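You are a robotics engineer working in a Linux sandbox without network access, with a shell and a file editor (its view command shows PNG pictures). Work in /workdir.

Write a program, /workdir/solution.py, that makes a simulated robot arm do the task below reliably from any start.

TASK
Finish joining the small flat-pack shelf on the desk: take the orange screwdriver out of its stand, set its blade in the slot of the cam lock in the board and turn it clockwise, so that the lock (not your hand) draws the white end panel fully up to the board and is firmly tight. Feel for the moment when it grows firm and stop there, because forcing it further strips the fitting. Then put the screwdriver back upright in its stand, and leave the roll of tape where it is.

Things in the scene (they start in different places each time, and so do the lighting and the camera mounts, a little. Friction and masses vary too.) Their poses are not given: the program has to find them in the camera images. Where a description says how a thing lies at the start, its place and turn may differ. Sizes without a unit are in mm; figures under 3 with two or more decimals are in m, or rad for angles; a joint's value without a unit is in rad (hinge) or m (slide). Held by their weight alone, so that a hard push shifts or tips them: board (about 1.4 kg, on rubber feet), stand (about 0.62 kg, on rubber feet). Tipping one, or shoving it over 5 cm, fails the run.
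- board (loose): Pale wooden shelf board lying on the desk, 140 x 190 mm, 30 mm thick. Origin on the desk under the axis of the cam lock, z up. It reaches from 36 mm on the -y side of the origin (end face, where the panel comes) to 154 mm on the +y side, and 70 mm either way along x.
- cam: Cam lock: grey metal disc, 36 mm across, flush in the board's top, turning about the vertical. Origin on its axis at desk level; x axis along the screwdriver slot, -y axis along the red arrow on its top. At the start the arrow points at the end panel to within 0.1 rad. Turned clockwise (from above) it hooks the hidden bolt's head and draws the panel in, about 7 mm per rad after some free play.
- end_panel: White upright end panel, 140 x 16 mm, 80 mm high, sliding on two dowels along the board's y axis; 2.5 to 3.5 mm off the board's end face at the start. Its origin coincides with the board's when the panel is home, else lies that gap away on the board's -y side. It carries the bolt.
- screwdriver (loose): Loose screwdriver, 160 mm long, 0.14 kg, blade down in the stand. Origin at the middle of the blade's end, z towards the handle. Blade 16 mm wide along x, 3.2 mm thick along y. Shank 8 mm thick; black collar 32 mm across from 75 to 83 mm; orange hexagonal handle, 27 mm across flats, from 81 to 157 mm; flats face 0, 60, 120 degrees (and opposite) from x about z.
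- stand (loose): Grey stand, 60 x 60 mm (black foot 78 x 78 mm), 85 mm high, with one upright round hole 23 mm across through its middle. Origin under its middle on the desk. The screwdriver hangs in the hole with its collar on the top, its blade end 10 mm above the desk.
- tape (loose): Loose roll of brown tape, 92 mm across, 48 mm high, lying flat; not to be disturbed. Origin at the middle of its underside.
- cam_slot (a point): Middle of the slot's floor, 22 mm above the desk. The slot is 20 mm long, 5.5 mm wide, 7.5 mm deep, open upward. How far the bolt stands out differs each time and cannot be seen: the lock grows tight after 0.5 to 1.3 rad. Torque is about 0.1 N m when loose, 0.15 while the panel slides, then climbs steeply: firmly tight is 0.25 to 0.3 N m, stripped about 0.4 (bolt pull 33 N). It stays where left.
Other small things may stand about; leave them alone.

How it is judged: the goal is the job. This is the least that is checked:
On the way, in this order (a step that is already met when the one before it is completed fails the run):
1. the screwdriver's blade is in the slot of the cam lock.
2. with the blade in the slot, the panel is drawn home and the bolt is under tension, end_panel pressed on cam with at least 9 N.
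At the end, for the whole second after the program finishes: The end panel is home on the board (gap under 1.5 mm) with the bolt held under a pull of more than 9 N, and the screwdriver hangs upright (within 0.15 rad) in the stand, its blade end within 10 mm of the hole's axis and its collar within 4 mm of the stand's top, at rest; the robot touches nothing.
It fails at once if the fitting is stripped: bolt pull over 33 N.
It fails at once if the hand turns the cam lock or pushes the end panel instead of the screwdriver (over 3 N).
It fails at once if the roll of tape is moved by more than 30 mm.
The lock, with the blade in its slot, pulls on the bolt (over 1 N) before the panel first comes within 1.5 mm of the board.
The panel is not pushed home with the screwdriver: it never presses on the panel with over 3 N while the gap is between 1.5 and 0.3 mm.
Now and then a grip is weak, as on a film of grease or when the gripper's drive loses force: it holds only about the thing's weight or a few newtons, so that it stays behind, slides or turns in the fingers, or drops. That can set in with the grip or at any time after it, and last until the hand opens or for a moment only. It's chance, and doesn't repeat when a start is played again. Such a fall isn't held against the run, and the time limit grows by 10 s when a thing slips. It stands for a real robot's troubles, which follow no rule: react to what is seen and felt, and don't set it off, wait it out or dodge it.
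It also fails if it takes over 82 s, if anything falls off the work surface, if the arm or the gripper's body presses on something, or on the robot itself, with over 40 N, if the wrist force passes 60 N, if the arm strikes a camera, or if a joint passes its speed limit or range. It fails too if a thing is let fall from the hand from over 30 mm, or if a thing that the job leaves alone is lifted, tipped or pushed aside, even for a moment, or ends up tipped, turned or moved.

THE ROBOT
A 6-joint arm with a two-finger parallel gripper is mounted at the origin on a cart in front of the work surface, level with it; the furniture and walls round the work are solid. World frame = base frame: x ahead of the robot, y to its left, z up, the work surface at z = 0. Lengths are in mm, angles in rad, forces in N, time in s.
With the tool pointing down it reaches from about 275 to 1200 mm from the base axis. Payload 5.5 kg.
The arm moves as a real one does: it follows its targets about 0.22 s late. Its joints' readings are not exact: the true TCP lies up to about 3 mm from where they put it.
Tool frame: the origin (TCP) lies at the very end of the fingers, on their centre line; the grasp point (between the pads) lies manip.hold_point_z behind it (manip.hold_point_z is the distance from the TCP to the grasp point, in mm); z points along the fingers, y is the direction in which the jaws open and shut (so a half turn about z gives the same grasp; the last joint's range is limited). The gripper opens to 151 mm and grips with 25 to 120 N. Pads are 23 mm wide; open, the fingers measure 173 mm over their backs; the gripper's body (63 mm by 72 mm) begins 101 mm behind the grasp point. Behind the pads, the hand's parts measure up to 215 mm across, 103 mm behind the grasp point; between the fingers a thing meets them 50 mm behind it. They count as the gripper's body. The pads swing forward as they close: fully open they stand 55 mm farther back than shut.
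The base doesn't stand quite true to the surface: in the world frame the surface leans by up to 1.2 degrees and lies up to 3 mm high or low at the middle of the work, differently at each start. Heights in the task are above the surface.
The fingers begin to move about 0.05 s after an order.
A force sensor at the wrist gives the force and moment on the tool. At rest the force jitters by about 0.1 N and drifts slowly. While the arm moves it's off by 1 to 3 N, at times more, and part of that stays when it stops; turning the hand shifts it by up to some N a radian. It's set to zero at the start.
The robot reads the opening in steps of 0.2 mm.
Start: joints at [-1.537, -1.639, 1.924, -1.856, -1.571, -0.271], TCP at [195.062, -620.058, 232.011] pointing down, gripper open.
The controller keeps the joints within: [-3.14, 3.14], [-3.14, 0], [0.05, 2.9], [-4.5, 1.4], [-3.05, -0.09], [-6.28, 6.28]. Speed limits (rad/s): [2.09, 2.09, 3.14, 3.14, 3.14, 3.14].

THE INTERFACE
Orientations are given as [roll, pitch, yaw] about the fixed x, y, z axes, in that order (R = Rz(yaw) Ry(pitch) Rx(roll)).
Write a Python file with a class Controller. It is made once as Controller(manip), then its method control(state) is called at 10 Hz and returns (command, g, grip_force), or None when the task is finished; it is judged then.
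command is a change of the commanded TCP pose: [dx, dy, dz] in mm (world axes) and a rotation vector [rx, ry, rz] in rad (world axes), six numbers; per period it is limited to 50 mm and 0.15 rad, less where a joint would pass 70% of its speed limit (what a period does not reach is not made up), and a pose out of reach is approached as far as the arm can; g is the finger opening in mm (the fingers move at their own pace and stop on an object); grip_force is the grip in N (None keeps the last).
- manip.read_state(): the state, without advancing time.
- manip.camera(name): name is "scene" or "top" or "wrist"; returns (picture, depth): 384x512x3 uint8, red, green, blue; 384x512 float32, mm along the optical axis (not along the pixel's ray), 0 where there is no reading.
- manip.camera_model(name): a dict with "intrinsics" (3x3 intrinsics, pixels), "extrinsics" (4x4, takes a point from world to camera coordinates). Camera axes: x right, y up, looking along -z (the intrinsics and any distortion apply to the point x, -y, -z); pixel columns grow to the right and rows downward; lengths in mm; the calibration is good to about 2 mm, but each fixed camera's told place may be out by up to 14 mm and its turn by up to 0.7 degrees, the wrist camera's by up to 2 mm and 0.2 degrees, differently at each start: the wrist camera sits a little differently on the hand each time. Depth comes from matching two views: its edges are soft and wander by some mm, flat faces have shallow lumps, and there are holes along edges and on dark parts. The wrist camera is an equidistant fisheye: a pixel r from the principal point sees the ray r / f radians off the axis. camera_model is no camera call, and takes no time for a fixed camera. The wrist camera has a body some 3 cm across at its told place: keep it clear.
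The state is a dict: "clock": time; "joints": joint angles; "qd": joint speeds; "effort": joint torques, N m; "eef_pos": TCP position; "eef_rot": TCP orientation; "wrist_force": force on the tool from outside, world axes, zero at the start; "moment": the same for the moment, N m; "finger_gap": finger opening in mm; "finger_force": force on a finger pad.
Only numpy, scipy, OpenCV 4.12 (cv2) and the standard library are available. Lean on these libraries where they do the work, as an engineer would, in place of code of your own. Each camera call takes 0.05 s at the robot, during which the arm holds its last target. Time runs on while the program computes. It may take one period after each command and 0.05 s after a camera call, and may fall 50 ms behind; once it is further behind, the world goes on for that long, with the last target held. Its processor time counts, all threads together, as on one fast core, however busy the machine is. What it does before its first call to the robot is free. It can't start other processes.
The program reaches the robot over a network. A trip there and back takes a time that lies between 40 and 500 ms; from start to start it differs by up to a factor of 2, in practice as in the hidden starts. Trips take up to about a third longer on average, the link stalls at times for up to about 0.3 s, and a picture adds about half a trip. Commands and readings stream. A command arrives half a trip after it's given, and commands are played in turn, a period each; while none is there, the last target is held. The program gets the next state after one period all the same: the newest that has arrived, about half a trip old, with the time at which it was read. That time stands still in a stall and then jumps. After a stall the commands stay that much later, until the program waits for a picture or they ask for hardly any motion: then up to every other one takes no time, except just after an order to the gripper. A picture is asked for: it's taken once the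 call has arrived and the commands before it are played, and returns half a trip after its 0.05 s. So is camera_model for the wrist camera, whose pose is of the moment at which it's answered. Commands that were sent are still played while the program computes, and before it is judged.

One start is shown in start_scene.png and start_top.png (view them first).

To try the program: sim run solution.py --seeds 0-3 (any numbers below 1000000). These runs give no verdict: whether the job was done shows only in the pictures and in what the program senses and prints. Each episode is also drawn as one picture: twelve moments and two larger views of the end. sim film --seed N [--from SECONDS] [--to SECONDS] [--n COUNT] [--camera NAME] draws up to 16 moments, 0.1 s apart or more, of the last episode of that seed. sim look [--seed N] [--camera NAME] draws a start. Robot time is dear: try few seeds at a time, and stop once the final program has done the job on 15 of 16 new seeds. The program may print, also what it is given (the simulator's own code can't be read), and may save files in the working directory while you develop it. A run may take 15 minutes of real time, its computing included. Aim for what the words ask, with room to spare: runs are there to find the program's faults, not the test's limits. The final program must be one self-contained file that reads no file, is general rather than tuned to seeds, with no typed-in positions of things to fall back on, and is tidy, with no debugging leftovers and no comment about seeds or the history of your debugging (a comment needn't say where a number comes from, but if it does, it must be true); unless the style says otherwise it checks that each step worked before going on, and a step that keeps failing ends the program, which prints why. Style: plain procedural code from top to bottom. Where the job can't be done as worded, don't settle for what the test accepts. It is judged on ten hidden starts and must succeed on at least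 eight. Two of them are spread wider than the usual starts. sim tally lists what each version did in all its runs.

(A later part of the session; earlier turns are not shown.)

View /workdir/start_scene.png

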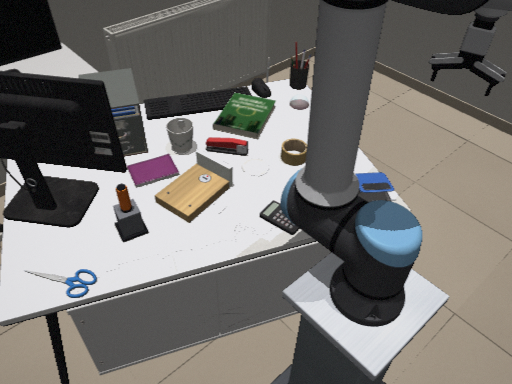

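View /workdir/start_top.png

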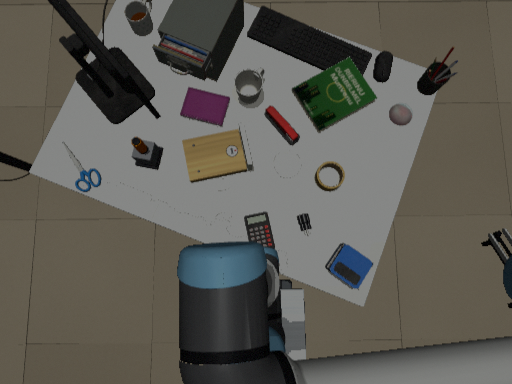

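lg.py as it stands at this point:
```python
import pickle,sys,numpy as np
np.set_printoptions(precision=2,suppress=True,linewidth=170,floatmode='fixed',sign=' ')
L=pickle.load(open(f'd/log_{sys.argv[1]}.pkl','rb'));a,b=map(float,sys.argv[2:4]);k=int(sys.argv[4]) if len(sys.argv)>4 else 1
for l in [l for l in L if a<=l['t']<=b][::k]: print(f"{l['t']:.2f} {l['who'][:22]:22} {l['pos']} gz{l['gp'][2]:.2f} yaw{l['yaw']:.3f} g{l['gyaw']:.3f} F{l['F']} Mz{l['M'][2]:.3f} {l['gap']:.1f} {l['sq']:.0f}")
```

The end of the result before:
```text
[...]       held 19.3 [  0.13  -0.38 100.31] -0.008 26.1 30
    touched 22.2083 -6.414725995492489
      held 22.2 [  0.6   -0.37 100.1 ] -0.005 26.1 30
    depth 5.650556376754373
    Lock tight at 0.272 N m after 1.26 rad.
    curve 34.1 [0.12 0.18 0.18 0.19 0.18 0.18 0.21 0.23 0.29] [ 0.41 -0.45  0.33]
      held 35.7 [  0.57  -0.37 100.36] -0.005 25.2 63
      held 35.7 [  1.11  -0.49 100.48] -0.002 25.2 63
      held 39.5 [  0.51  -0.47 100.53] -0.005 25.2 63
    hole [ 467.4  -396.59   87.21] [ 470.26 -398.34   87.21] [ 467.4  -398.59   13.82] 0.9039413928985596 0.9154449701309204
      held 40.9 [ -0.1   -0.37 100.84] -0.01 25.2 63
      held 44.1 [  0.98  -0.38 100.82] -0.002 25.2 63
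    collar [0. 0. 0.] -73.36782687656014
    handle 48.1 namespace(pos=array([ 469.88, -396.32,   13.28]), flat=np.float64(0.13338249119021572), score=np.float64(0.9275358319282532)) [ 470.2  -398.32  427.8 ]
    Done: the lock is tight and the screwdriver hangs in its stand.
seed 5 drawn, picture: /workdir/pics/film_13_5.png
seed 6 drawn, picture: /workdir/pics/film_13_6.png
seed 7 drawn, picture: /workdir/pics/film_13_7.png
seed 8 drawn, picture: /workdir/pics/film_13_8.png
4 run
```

View /workdir/pics/film_13_6.png

```bash
cd /workdir; python3 lg.py 44402 0 82 14;  python3 lg.py 44402 27 30 2; python3 lg.py 45533 0 44 6 | cut -c1-75
```

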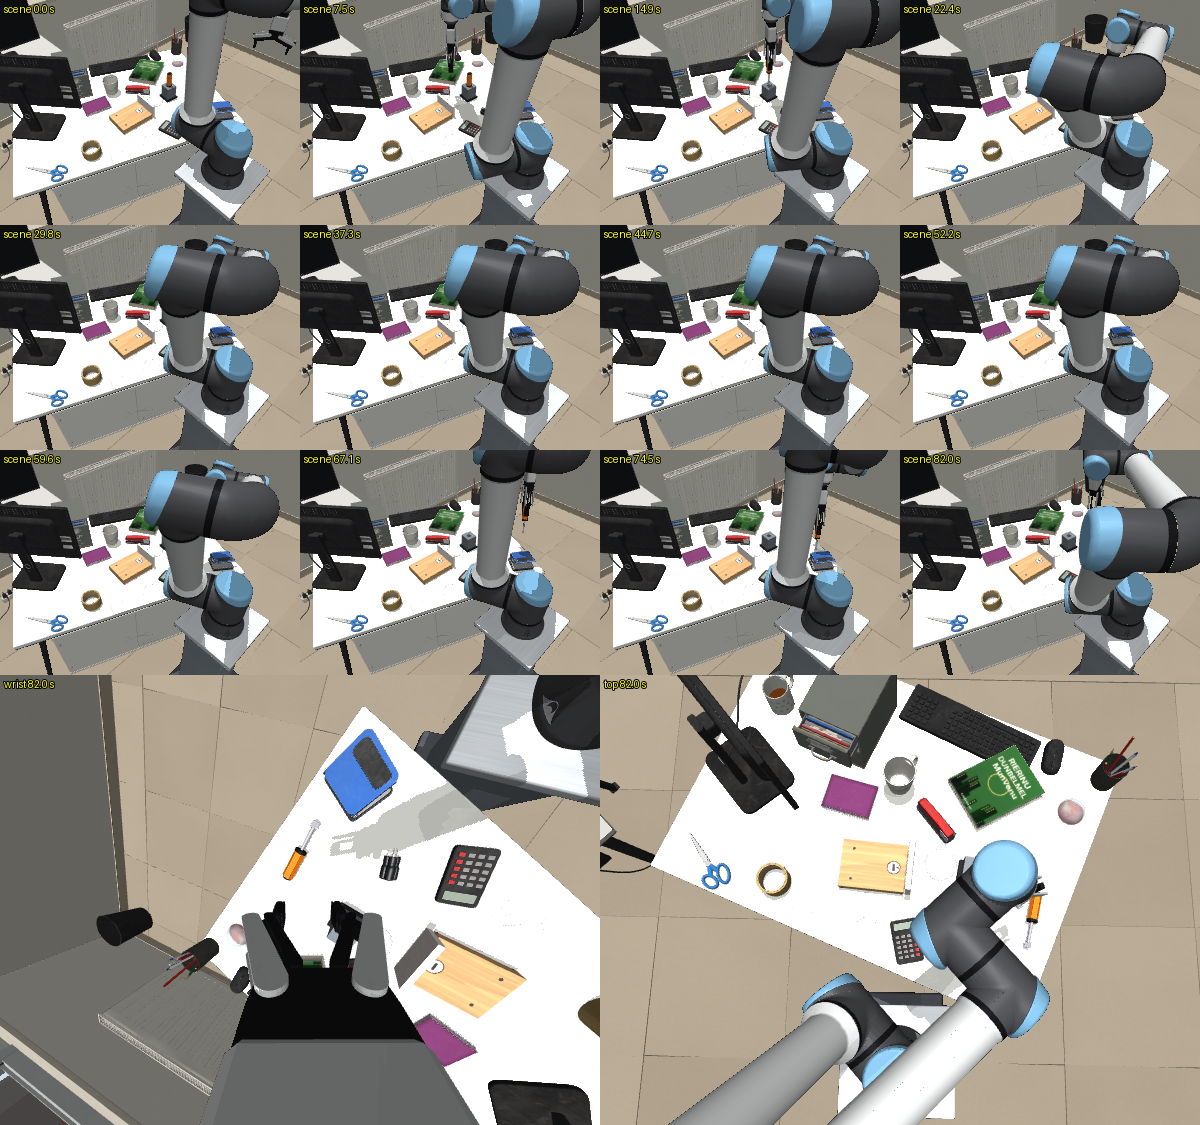

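```text
0.00 locate_lock/camera_ove [ 195.05 -620.06  232.01] gz231.94 yaw-1.266 g-1.266 F[ 0.00  0.00  0.00] Mz0.006 150.7 0
1.71 locate_lock/camera_ove [ 268.23 -441.26  226.49] gz219.77 yaw-1.266 g-1.266 F[-1.60 -0.16 -0.02] Mz-0.000 56.1 0
3.11 locate_lock/camera_ove [ 458.95   31.48  209.82] gz205.67 yaw-1.266 g-1.266 F[ 0.16  0.79  0.19] Mz-0.010 56.1 0
4.83 inspect_stand/camera_o [ 506.46  158.42  203.75] gz203.97 yaw-1.284 g-1.474 F[-0.15  1.32  0.01] Mz0.015 56.1 0
6.22 inspect_stand/camera_o [ 595.31 -117.89  204.98] gz205.00 yaw-2.302 g-2.313 F[-0.03 -0.60  0.42] Mz0.004 56.1 0
7.85 take_screwdriver/glide [ 587.17 -131.67  204.11] gz203.37 yaw-2.702 g-3.028 F[ 0.15 -0.35  0.47] Mz-0.005 56.1 0
9.24 take_screwdriver/glide [ 552.34 -172.80  200.71] gz199.82 yaw2.083 g1.694 F[-0.13 -1.76 -0.37] Mz-0.038 56.1 0
10.64 take_screwdriver/move/ [ 529.36 -200.00  197.72] gz164.96 yaw1.092 g1.080 F[-0.87 -1.04  0.66] Mz-0.035 56.1 0
12.21 take_screwdriver/grip_ [ 530.22 -200.94  113.43] gz113.42 yaw1.080 g1.080 F[-0.65 -0.61  0.12] Mz-0.029 40.3 0
13.61 take_screwdriver/move/ [ 531.45 -201.68  188.81] gz208.42 yaw1.080 g1.080 F[-0.43  0.01 -1.05] Mz-0.006 26.1 30
15.22 seat_blade/glide/step  [ 531.60 -182.93  208.26] gz208.42 yaw0.893 g0.617 F[-0.14 -0.41 -1.69] Mz-0.037 26.1 30
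16.62 seat_blade/glide/step  [516.19 -75.48 208.36] gz208.42 yaw-0.484 g-0.934 F[ 1.07 -0.49 -1.81] Mz-0.002 26.1 30
18.02 seat_blade/hover/bring [ 338.96 -126.34  207.21] gz188.54 yaw-1.254 g-1.591 F[-0.63  0.20 -1.35] Mz0.011 26.1 30
19.42 seat_blade/hover/bring [ 336.31 -128.53  183.47] gz184.85 yaw-1.273 g-1.591 F[ 0.04 -0.00 -1.23] Mz-0.017 26.1 30
21.09 seat_blade/hover/bring [ 320.31 -136.96  160.23] gz142.49 yaw-0.728 g-0.602 F[ 0.35 -0.22 -0.37] Mz-0.010 26.1 30
22.49 seat_blade/hover/bring [ 305.67 -144.67  138.66] gz140.00 yaw-0.226 g-0.544 F[-0.48  0.24 -1.32] Mz-0.023 26.1 30
24.13 seat_blade/move/settle [ 338.36 -164.27  131.73] gz133.01 yaw-0.226 g-0.544 F[-0.37 -0.02 -1.33] Mz0.005 26.1 30
25.68 seat_blade/lower/step  [ 338.56 -164.38  131.67] gz132.01 yaw-0.226 g-0.544 F[-0.43 -0.08 -1.34] Mz-0.015 26.1 30
27.08 seat_blade/lower/step  [ 338.55 -164.38  125.53] gz125.01 yaw-0.226 g-0.544 F[-0.44 -0.01 -1.17] Mz-0.015 26.1 30
28.66 tighten/step           [ 338.55 -164.38  118.71] gz120.01 yaw-0.226 g-0.544 F[-0.44  0.12 -1.52] Mz-0.005 25.2 63
30.06 tighten/step           [ 338.55 -164.37  118.67] gz120.01 yaw-0.226 g-0.544 F[-0.37  0.02 -1.47] Mz-0.007 25.2 63
31.46 tighten/step           [ 338.55 -164.36  118.67] gz120.01 yaw-0.226 g-0.544 F[-0.44  0.11 -1.49] Mz0.005 25.2 63
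32.85 tighten/step           [ 338.54 -164.37  118.67] gz120.01 yaw-0.226 g-0.544 F[-0.47  0.06 -1.44] Mz-0.011 25.2 63
34.26 tighten/step           [ 338.52 -164.36  118.66] gz120.01 yaw-0.226 g-0.544 F[-0.38  0.01 -1.43] Mz-0.001 25.2 63
35.66 tighten/step           [ 338.52 -164.34  118.67] gz120.01 yaw-0.226 g-0.544 F[-0.53  0.06 -1.34] Mz-0.013 25.2 63
37.06 tighten/step           [ 338.51 -164.35  118.67] gz120.01 yaw-0.226 g-0.544 F[-0.46  0.09 -1.52] Mz-0.007 25.2 63
38.46 tighten/step           [ 338.51 -164.33  118.67] gz120.01 yaw-0.226 g-0.544 F[-0.37 -0.01 -1.50] Mz-0.012 25.2 63
39.86 tighten/step           [ 338.49 -164.32  118.66] gz120.01 yaw-0.226 g-0.544 F[-0.59  0.02 -1.49] Mz-0.003 25.2 63
41.26 tighten/step           [ 338.46 -164.33  118.67] gz120.01 yaw-0.226 g-0.544 F[-0.47 -0.00 -1.45] Mz-0.015 25.2 63
42.66 tighten/step           [ 338.44 -164.32  118.67] gz120.01 yaw-0.226 g-0.544 F[-0.42  0.10 -1.49] Mz-0.015 25.2 63
44.06 tighten/step           [ 338.42 -164.30  118.67] gz120.01 yaw-0.226 g-0.544 F[-0.44  0.00 -1.45] Mz-0.000 25.2 63
45.46 tighten/step           [ 338.41 -164.29  118.66] gz120.01 yaw-0.226 g-0.544 F[-0.36  0.05 -1.53] Mz-0.024 25.2 63
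46.86 tighten/step           [ 338.40 -164.29  118.66] gz120.01 yaw-0.226 g-0.544 F[-0.46  0.04 -1.55] Mz-0.017 25.2 63
48.26 tighten/step           [ 338.39 -164.28  118.66] gz120.01 yaw-0.226 g-0.544 F[-0.43  0.01 -1.35] Mz-0.014 25.2 63
49.66 tighten/step           [ 338.38 -164.28  118.67] gz120.01 yaw-0.226 g-0.544 F[-0.45 -0.02 -1.54] Mz-0.014 25.2 63
51.06 tighten/step           [ 338.36 -164.26  118.66] gz120.01 yaw-0.226 g-0.544 F[-0.41  0.06 -1.44] Mz-0.023 25.2 63
52.46 tighten/step           [ 338.36 -164.26  118.67] gz120.01 yaw-0.226 g-0.544 F[-0.35  0.08 -1.53] Mz-0.008 25.2 63
53.86 tighten/step           [ 338.35 -164.23  118.67] gz120.01 yaw-0.226 g-0.544 F[-0.40  0.13 -1.52] Mz-0.015 25.2 63
55.26 tighten/step           [ 338.35 -164.20  118.67] gz120.01 yaw-0.226 g-0.544 F[-0.46  0.07 -1.45] Mz-0.014 25.2 63
56.66 tighten/step           [ 338.34 -164.19  118.67] gz120.01 yaw-0.226 g-0.544 F[-0.50  0.17 -1.51] Mz-0.015 25.2 63
58.06 tighten/step           [ 338.32 -164.16  118.67] gz120.01 yaw-0.226 g-0.544 F[-0.49  0.11 -1.43] Mz-0.030 25.2 63
59.46 tighten/step           [ 338.31 -164.14  118.67] gz120.01 yaw-0.226 g-0.544 F[-0.40  0.11 -1.54] Mz-0.017 25.2 63
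60.86 tighten/step           [ 338.30 -164.11  118.67] gz120.01 yaw-0.226 g-0.544 F[-0.36  0.05 -1.42] Mz-0.019 25.2 63
62.26 tighten/step           [ 338.29 -164.07  118.67] gz120.01 yaw-0.226 g-0.544 F[-0.31  0.31 -1.60] Mz-0.017 25.2 63
63.66 put_back/glide/step    [ 338.30 -164.03  118.67] gz125.52 yaw-0.226 g-0.544 F[-0.43  0.16 -1.53] Mz-0.012 25.2 63
65.31 put_back/bring_blade/m [ 331.49 -221.44  223.67] gz231.78 yaw0.035 g0.091 F[-0.23 -0.36 -1.65] Mz-0.019 25.2 63
66.71 put_back/bring_blade/m [ 311.23 -395.06  238.30] gz239.66 yaw0.821 g0.503 F[-0.63 -0.23 -1.38] Mz-0.014 25.2 63
68.27 put_back/bring_blade/m [ 322.72 -389.03  202.62] gz190.71 yaw0.821 g0.503 F[-0.37 -0.46 -2.08] Mz-0.041 25.2 63
69.67 put_back/lower/step    [ 326.93 -386.57  189.36] gz189.91 yaw0.821 g0.503 F[-0.72 -0.18 -1.26] Mz-0.019 25.2 63
71.30 put_back/bring_blade/m [ 326.93 -386.56  180.34] gz172.56 yaw0.821 g0.503 F[-0.55 -0.10 -1.23] Mz-0.005 25.2 63
72.70 put_back/bring_blade/m [ 326.94 -386.58  115.42] gz116.64 yaw0.821 g0.503 F[-0.58 -0.12 -1.40] Mz-0.025 25.2 63
74.32 put_back/lower/step    [ 326.95 -386.59  113.56] gz112.44 yaw0.821 g0.503 F[-0.54 -0.12 -1.27] Mz-0.010 25.2 63
75.72 empty_hand/glide/step  [ 326.94 -386.54  123.09] gz185.90 yaw0.821 g0.503 F[-0.22 -0.07 -1.20] Mz-0.035 56.1 0
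77.11 inspect_stand/camera_o [ 340.71 -385.72  203.60] gz205.00 yaw1.246 g1.290 F[-0.89 -0.48  0.39] Mz-0.005 56.1 0
27.08 seat_blade/lower/step  [ 338.55 -164.38  125.53] gz125.01 yaw-0.226 g-0.544 F[-0.44 -0.01 -1.17] Mz-0.015 26.1 30
27.28 seat_blade/lower/step  [ 338.55 -164.37  124.53] gz124.01 yaw-0.226 g-0.544 F[-0.45  0.06 -1.15] Mz-0.019 26.1 30
27.48 seat_blade/lower/step  [ 338.56 -164.39  123.54] gz123.01 yaw-0.226 g-0.544 F[-0.43 -0.01 -1.34] Mz-0.010 26.1 30
27.68 seat_blade/lower/step  [ 338.55 -164.39  122.53] gz122.01 yaw-0.226 g-0.544 F[-0.29 -0.03 -1.33] Mz-0.005 26.1 30
27.88 seat_blade/lower/step  [ 338.56 -164.38  121.53] gz121.01 yaw-0.226 g-0.544 F[-0.57  0.06 -1.37] Mz-0.012 26.1 30
28.08 seat_blade/lower/step  [ 338.55 -164.38  120.54] gz120.01 yaw-0.226 g-0.544 F[-0.43  0.20 -1.19] Mz-0.024 26.1 30
28.46 tighten/average_load/s [ 338.55 -164.38  118.90] gz120.01 yaw-0.226 g-0.544 F[-0.45  0.21 -1.34] Mz-0.009 25.2 63
28.66 tighten/step           [ 338.55 -164.38  118.71] gz120.01 yaw-0.226 g-0.544 F[-0.44  0.12 -1.52] Mz-0.005 25.2 63
28.86 tighten/step           [ 338.55 -164.38  118.67] gz120.01 yaw-0.226 g-0.544 F[-0.37  0.02 -1.41] Mz-0.018 25.2 63
29.06 tighten/step           [ 338.55 -164.38  118.66] gz120.01 yaw-0.226 g-0.544 F[-0.28  0.04 -1.44] Mz-0.006 25.2 63
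29.26 tighten/step           [ 338.55 -164.38  118.67] gz120.01 yaw-0.226 g-0.544 F[-0.43  0.03 -1.43] Mz-0.005 25.2 63
29.46 tighten/step           [ 338.56 -164.37  118.66] gz120.01 yaw-0.226 g-0.544 F[-0.40  0.06 -1.41] Mz-0.017 25.2 63
29.66 tighten/step           [ 338.55 -164.37  118.67] gz120.01 yaw-0.226 g-0.544 F[-0.35 -0.06 -1.46] Mz-0.004 25.2 63
29.86 tighten/step           [ 338.56 -164.37  118.67] gz120.01 yaw-0.226 g-0.544 F[-0.48  0.01 -1.51] Mz-0.013 25.2 63
0.00 locate_lock/camera_ove [ 195.07 -620.06  232.01] gz231.93 yaw-1.266 g-
0.93 locate_lock/camera_ove [ 206.31 -590.25  231.05] gz228.50 yaw-1.266 g-
1.52 locate_lock/camera_ove [ 261.18 -446.97  226.80] gz221.75 yaw-1.266 g-
2.12 locate_lock/camera_ove [ 341.94 -236.16  219.08] gz214.01 yaw-1.266 g-
2.73 locate_lock/camera_ove [419.36 -27.79 211.51] gz207.64 yaw-1.266 g-1.2
3.33 locate_lock/camera_ove [ 472.37  119.89  206.40] gz205.00 yaw-1.266 g-
3.92 inspect_stand/camera_o [ 483.86  153.17  205.00] gz207.19 yaw-1.266 g-
4.81 inspect_stand/camera_o [ 494.68  113.72  207.05] gz206.59 yaw-1.404 g-
5.41 inspect_stand/camera_o [544.38 -73.84 206.60] gz205.62 yaw-1.987 g-2.3
6.01 inspect_stand/camera_o [ 595.30 -278.27  205.88] gz205.02 yaw-2.618 g-
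6.61 inspect_stand/camera_o [ 611.88 -348.44  204.99] gz205.00 yaw-2.833 g-
7.42 take_screwdriver/glide [ 603.38 -354.42  204.21] gz200.80 yaw-2.911 g3
8.03 take_screwdriver/move/ [ 549.55 -383.52  198.41] gz165.40 yaw2.921 g2.
8.62 take_screwdriver/move/ [ 545.28 -385.76  128.22] gz113.86 yaw2.884 g2.
9.38 take_screwdriver/grip_ [ 545.14 -385.69  113.88] gz113.86 yaw2.883 g2.
9.97 take_screwdriver/move/ [ 545.07 -386.32  114.02] gz117.94 yaw2.883 g2.
10.57 take_screwdriver/move/ [ 545.02 -386.35  152.96] gz204.78 yaw2.883 g2
11.18 take_screwdriver/move/ [ 544.98 -386.28  207.64] gz208.86 yaw2.883 g2
11.94 seat_blade/glide/step  [ 544.27 -377.34  208.69] gz208.86 yaw2.918 g3
12.53 seat_blade/glide/step  [ 537.15 -269.66  209.01] gz208.86 yaw-2.950 g
13.14 seat_blade/glide/step  [524.84 -95.21 208.92] gz208.86 yaw-2.276 g-1.
13.74 seat_blade/hover/bring [ 514.39   33.22  208.74] gz205.14 yaw-1.778 g
14.34 seat_blade/hover/bring [ 512.71   50.68  188.83] gz185.08 yaw-1.700 g
15.17 seat_blade/hover/bring [ 513.31   49.95  184.23] gz176.22 yaw-1.717 g
15.77 seat_blade/hover/bring [ 522.24   42.59  169.38] gz149.27 yaw-2.065 g
16.37 seat_blade/hover/bring [ 536.79   30.48  144.93] gz140.42 yaw-2.637 g
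17.19 seat_blade/move/glide/ [ 539.57   28.17  140.28] gz137.18 yaw-2.747 g
17.80 seat_blade/move/settle [ 509.25   16.77  134.31] gz133.94 yaw-2.752 g
18.40 seat_blade/lower/step  [ 506.86   15.89  133.81] gz133.44 yaw-2.752 g
19.15 seat_blade/lower/step  [ 506.85   15.88  132.12] gz130.44 yaw-2.752 g
19.76 seat_blade/lower/step  [ 506.85   15.89  129.09] gz127.44 yaw-2.752 g
20.36 seat_blade/lower/step  [ 506.85   15.88  126.09] gz124.44 yaw-2.752 g
20.95 seat_blade/lower/settl [ 507.06   15.85  124.85] gz125.40 yaw-2.752 g
21.72 tighten/step           [ 506.85   15.88  125.27] gz125.40 yaw-2.752 g
22.31 tighten/step           [ 506.73   16.08  125.26] gz125.40 yaw-2.830 g
22.92 tighten/step           [ 506.60   16.44  125.26] gz125.40 yaw-2.940 g
23.51 tighten/step           [ 506.50   16.80  125.26] gz125.40 yaw-3.046 g
24.12 tighten/step           [ 506.45   17.17  125.27] gz125.40 yaw3.128 g3
24.72 tighten/step           [ 506.48   17.50  125.27] gz125.40 yaw3.047 g2
25.32 tighten/step           [ 506.56   17.78  125.27] gz125.40 yaw2.970 g2
25.91 tighten/step           [ 506.65   18.07  125.27] gz125.40 yaw2.900 g2
26.52 tighten/step           [ 506.77   18.36  125.27] gz125.40 yaw2.827 g2
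27.12 tighten/step           [ 506.92   18.62  125.27] gz125.40 yaw2.756 g2
27.72 tighten/step           [ 507.07   18.86  125.28] gz125.40 yaw2.692 g2
28.32 tighten/step           [ 507.23   19.07  125.29] gz125.40 yaw2.635 g2
28.92 tighten/step           [ 507.33   19.16  125.28] gz125.40 yaw2.611 g2
29.52 tighten/ease_off/move/ [ 507.38   19.13  125.28] gz125.40 yaw2.615 g2
30.12 withdraw/move/glide/st [ 507.23   18.78  125.27] gz129.40 yaw2.739 g2
31.08 put_back/glide/step    [ 507.23   18.77  129.27] gz147.26 yaw2.741 g2
31.68 put_back/bring_blade/m [ 507.79   18.55  190.67] gz219.71 yaw2.741 g2
32.28 put_back/bring_blade/m [515.02 -35.04 221.82] gz227.63 yaw2.741 g2.74
32.88 put_back/bring_blade/m [ 542.89 -239.95  232.63] gz237.67 yaw2.741 g2
33.48 put_back/bring_blade/m [ 559.78 -384.87  239.05] gz239.52 yaw2.741 g2
34.31 put_back/bring_blade/m [ 560.59 -392.91  239.34] gz223.23 yaw2.741 g2
34.91 put_back/bring_blade/m [ 547.56 -386.32  198.84] gz193.24 yaw2.741 g2
35.67 put_back/lower/step    [ 545.70 -385.43  192.48] gz190.04 yaw2.741 g2
36.27 put_back/lower/step    [ 545.69 -385.42  187.93] gz185.24 yaw2.741 g2
36.86 put_back/bring_blade/m [ 545.68 -385.40  183.73] gz175.53 yaw2.741 g2
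37.47 put_back/bring_blade/m [ 545.64 -385.44  153.45] gz121.80 yaw2.741 g2
38.07 put_back/bring_blade/m [ 545.63 -385.48  121.36] gz119.61 yaw2.741 g2
38.93 put_back/lower/step    [ 545.71 -385.56  118.43] gz116.11 yaw2.741 g2
39.53 put_back/lower/step    [ 545.77 -385.63  114.46] gz115.25 yaw2.741 g2
40.13 put_back/open_hand/ste [ 545.70 -385.56  115.04] gz115.25 yaw2.741 g2
40.74 empty_hand/glide/step  [ 545.67 -385.56  134.03] gz198.35 yaw2.741 g2
41.34 inspect_stand/camera_o [ 563.85 -391.23  203.57] gz205.00 yaw2.741 g2
41.94 inspect_stand/camera_o [ 628.29 -409.98  204.96] gz205.00 yaw2.741 g2
```

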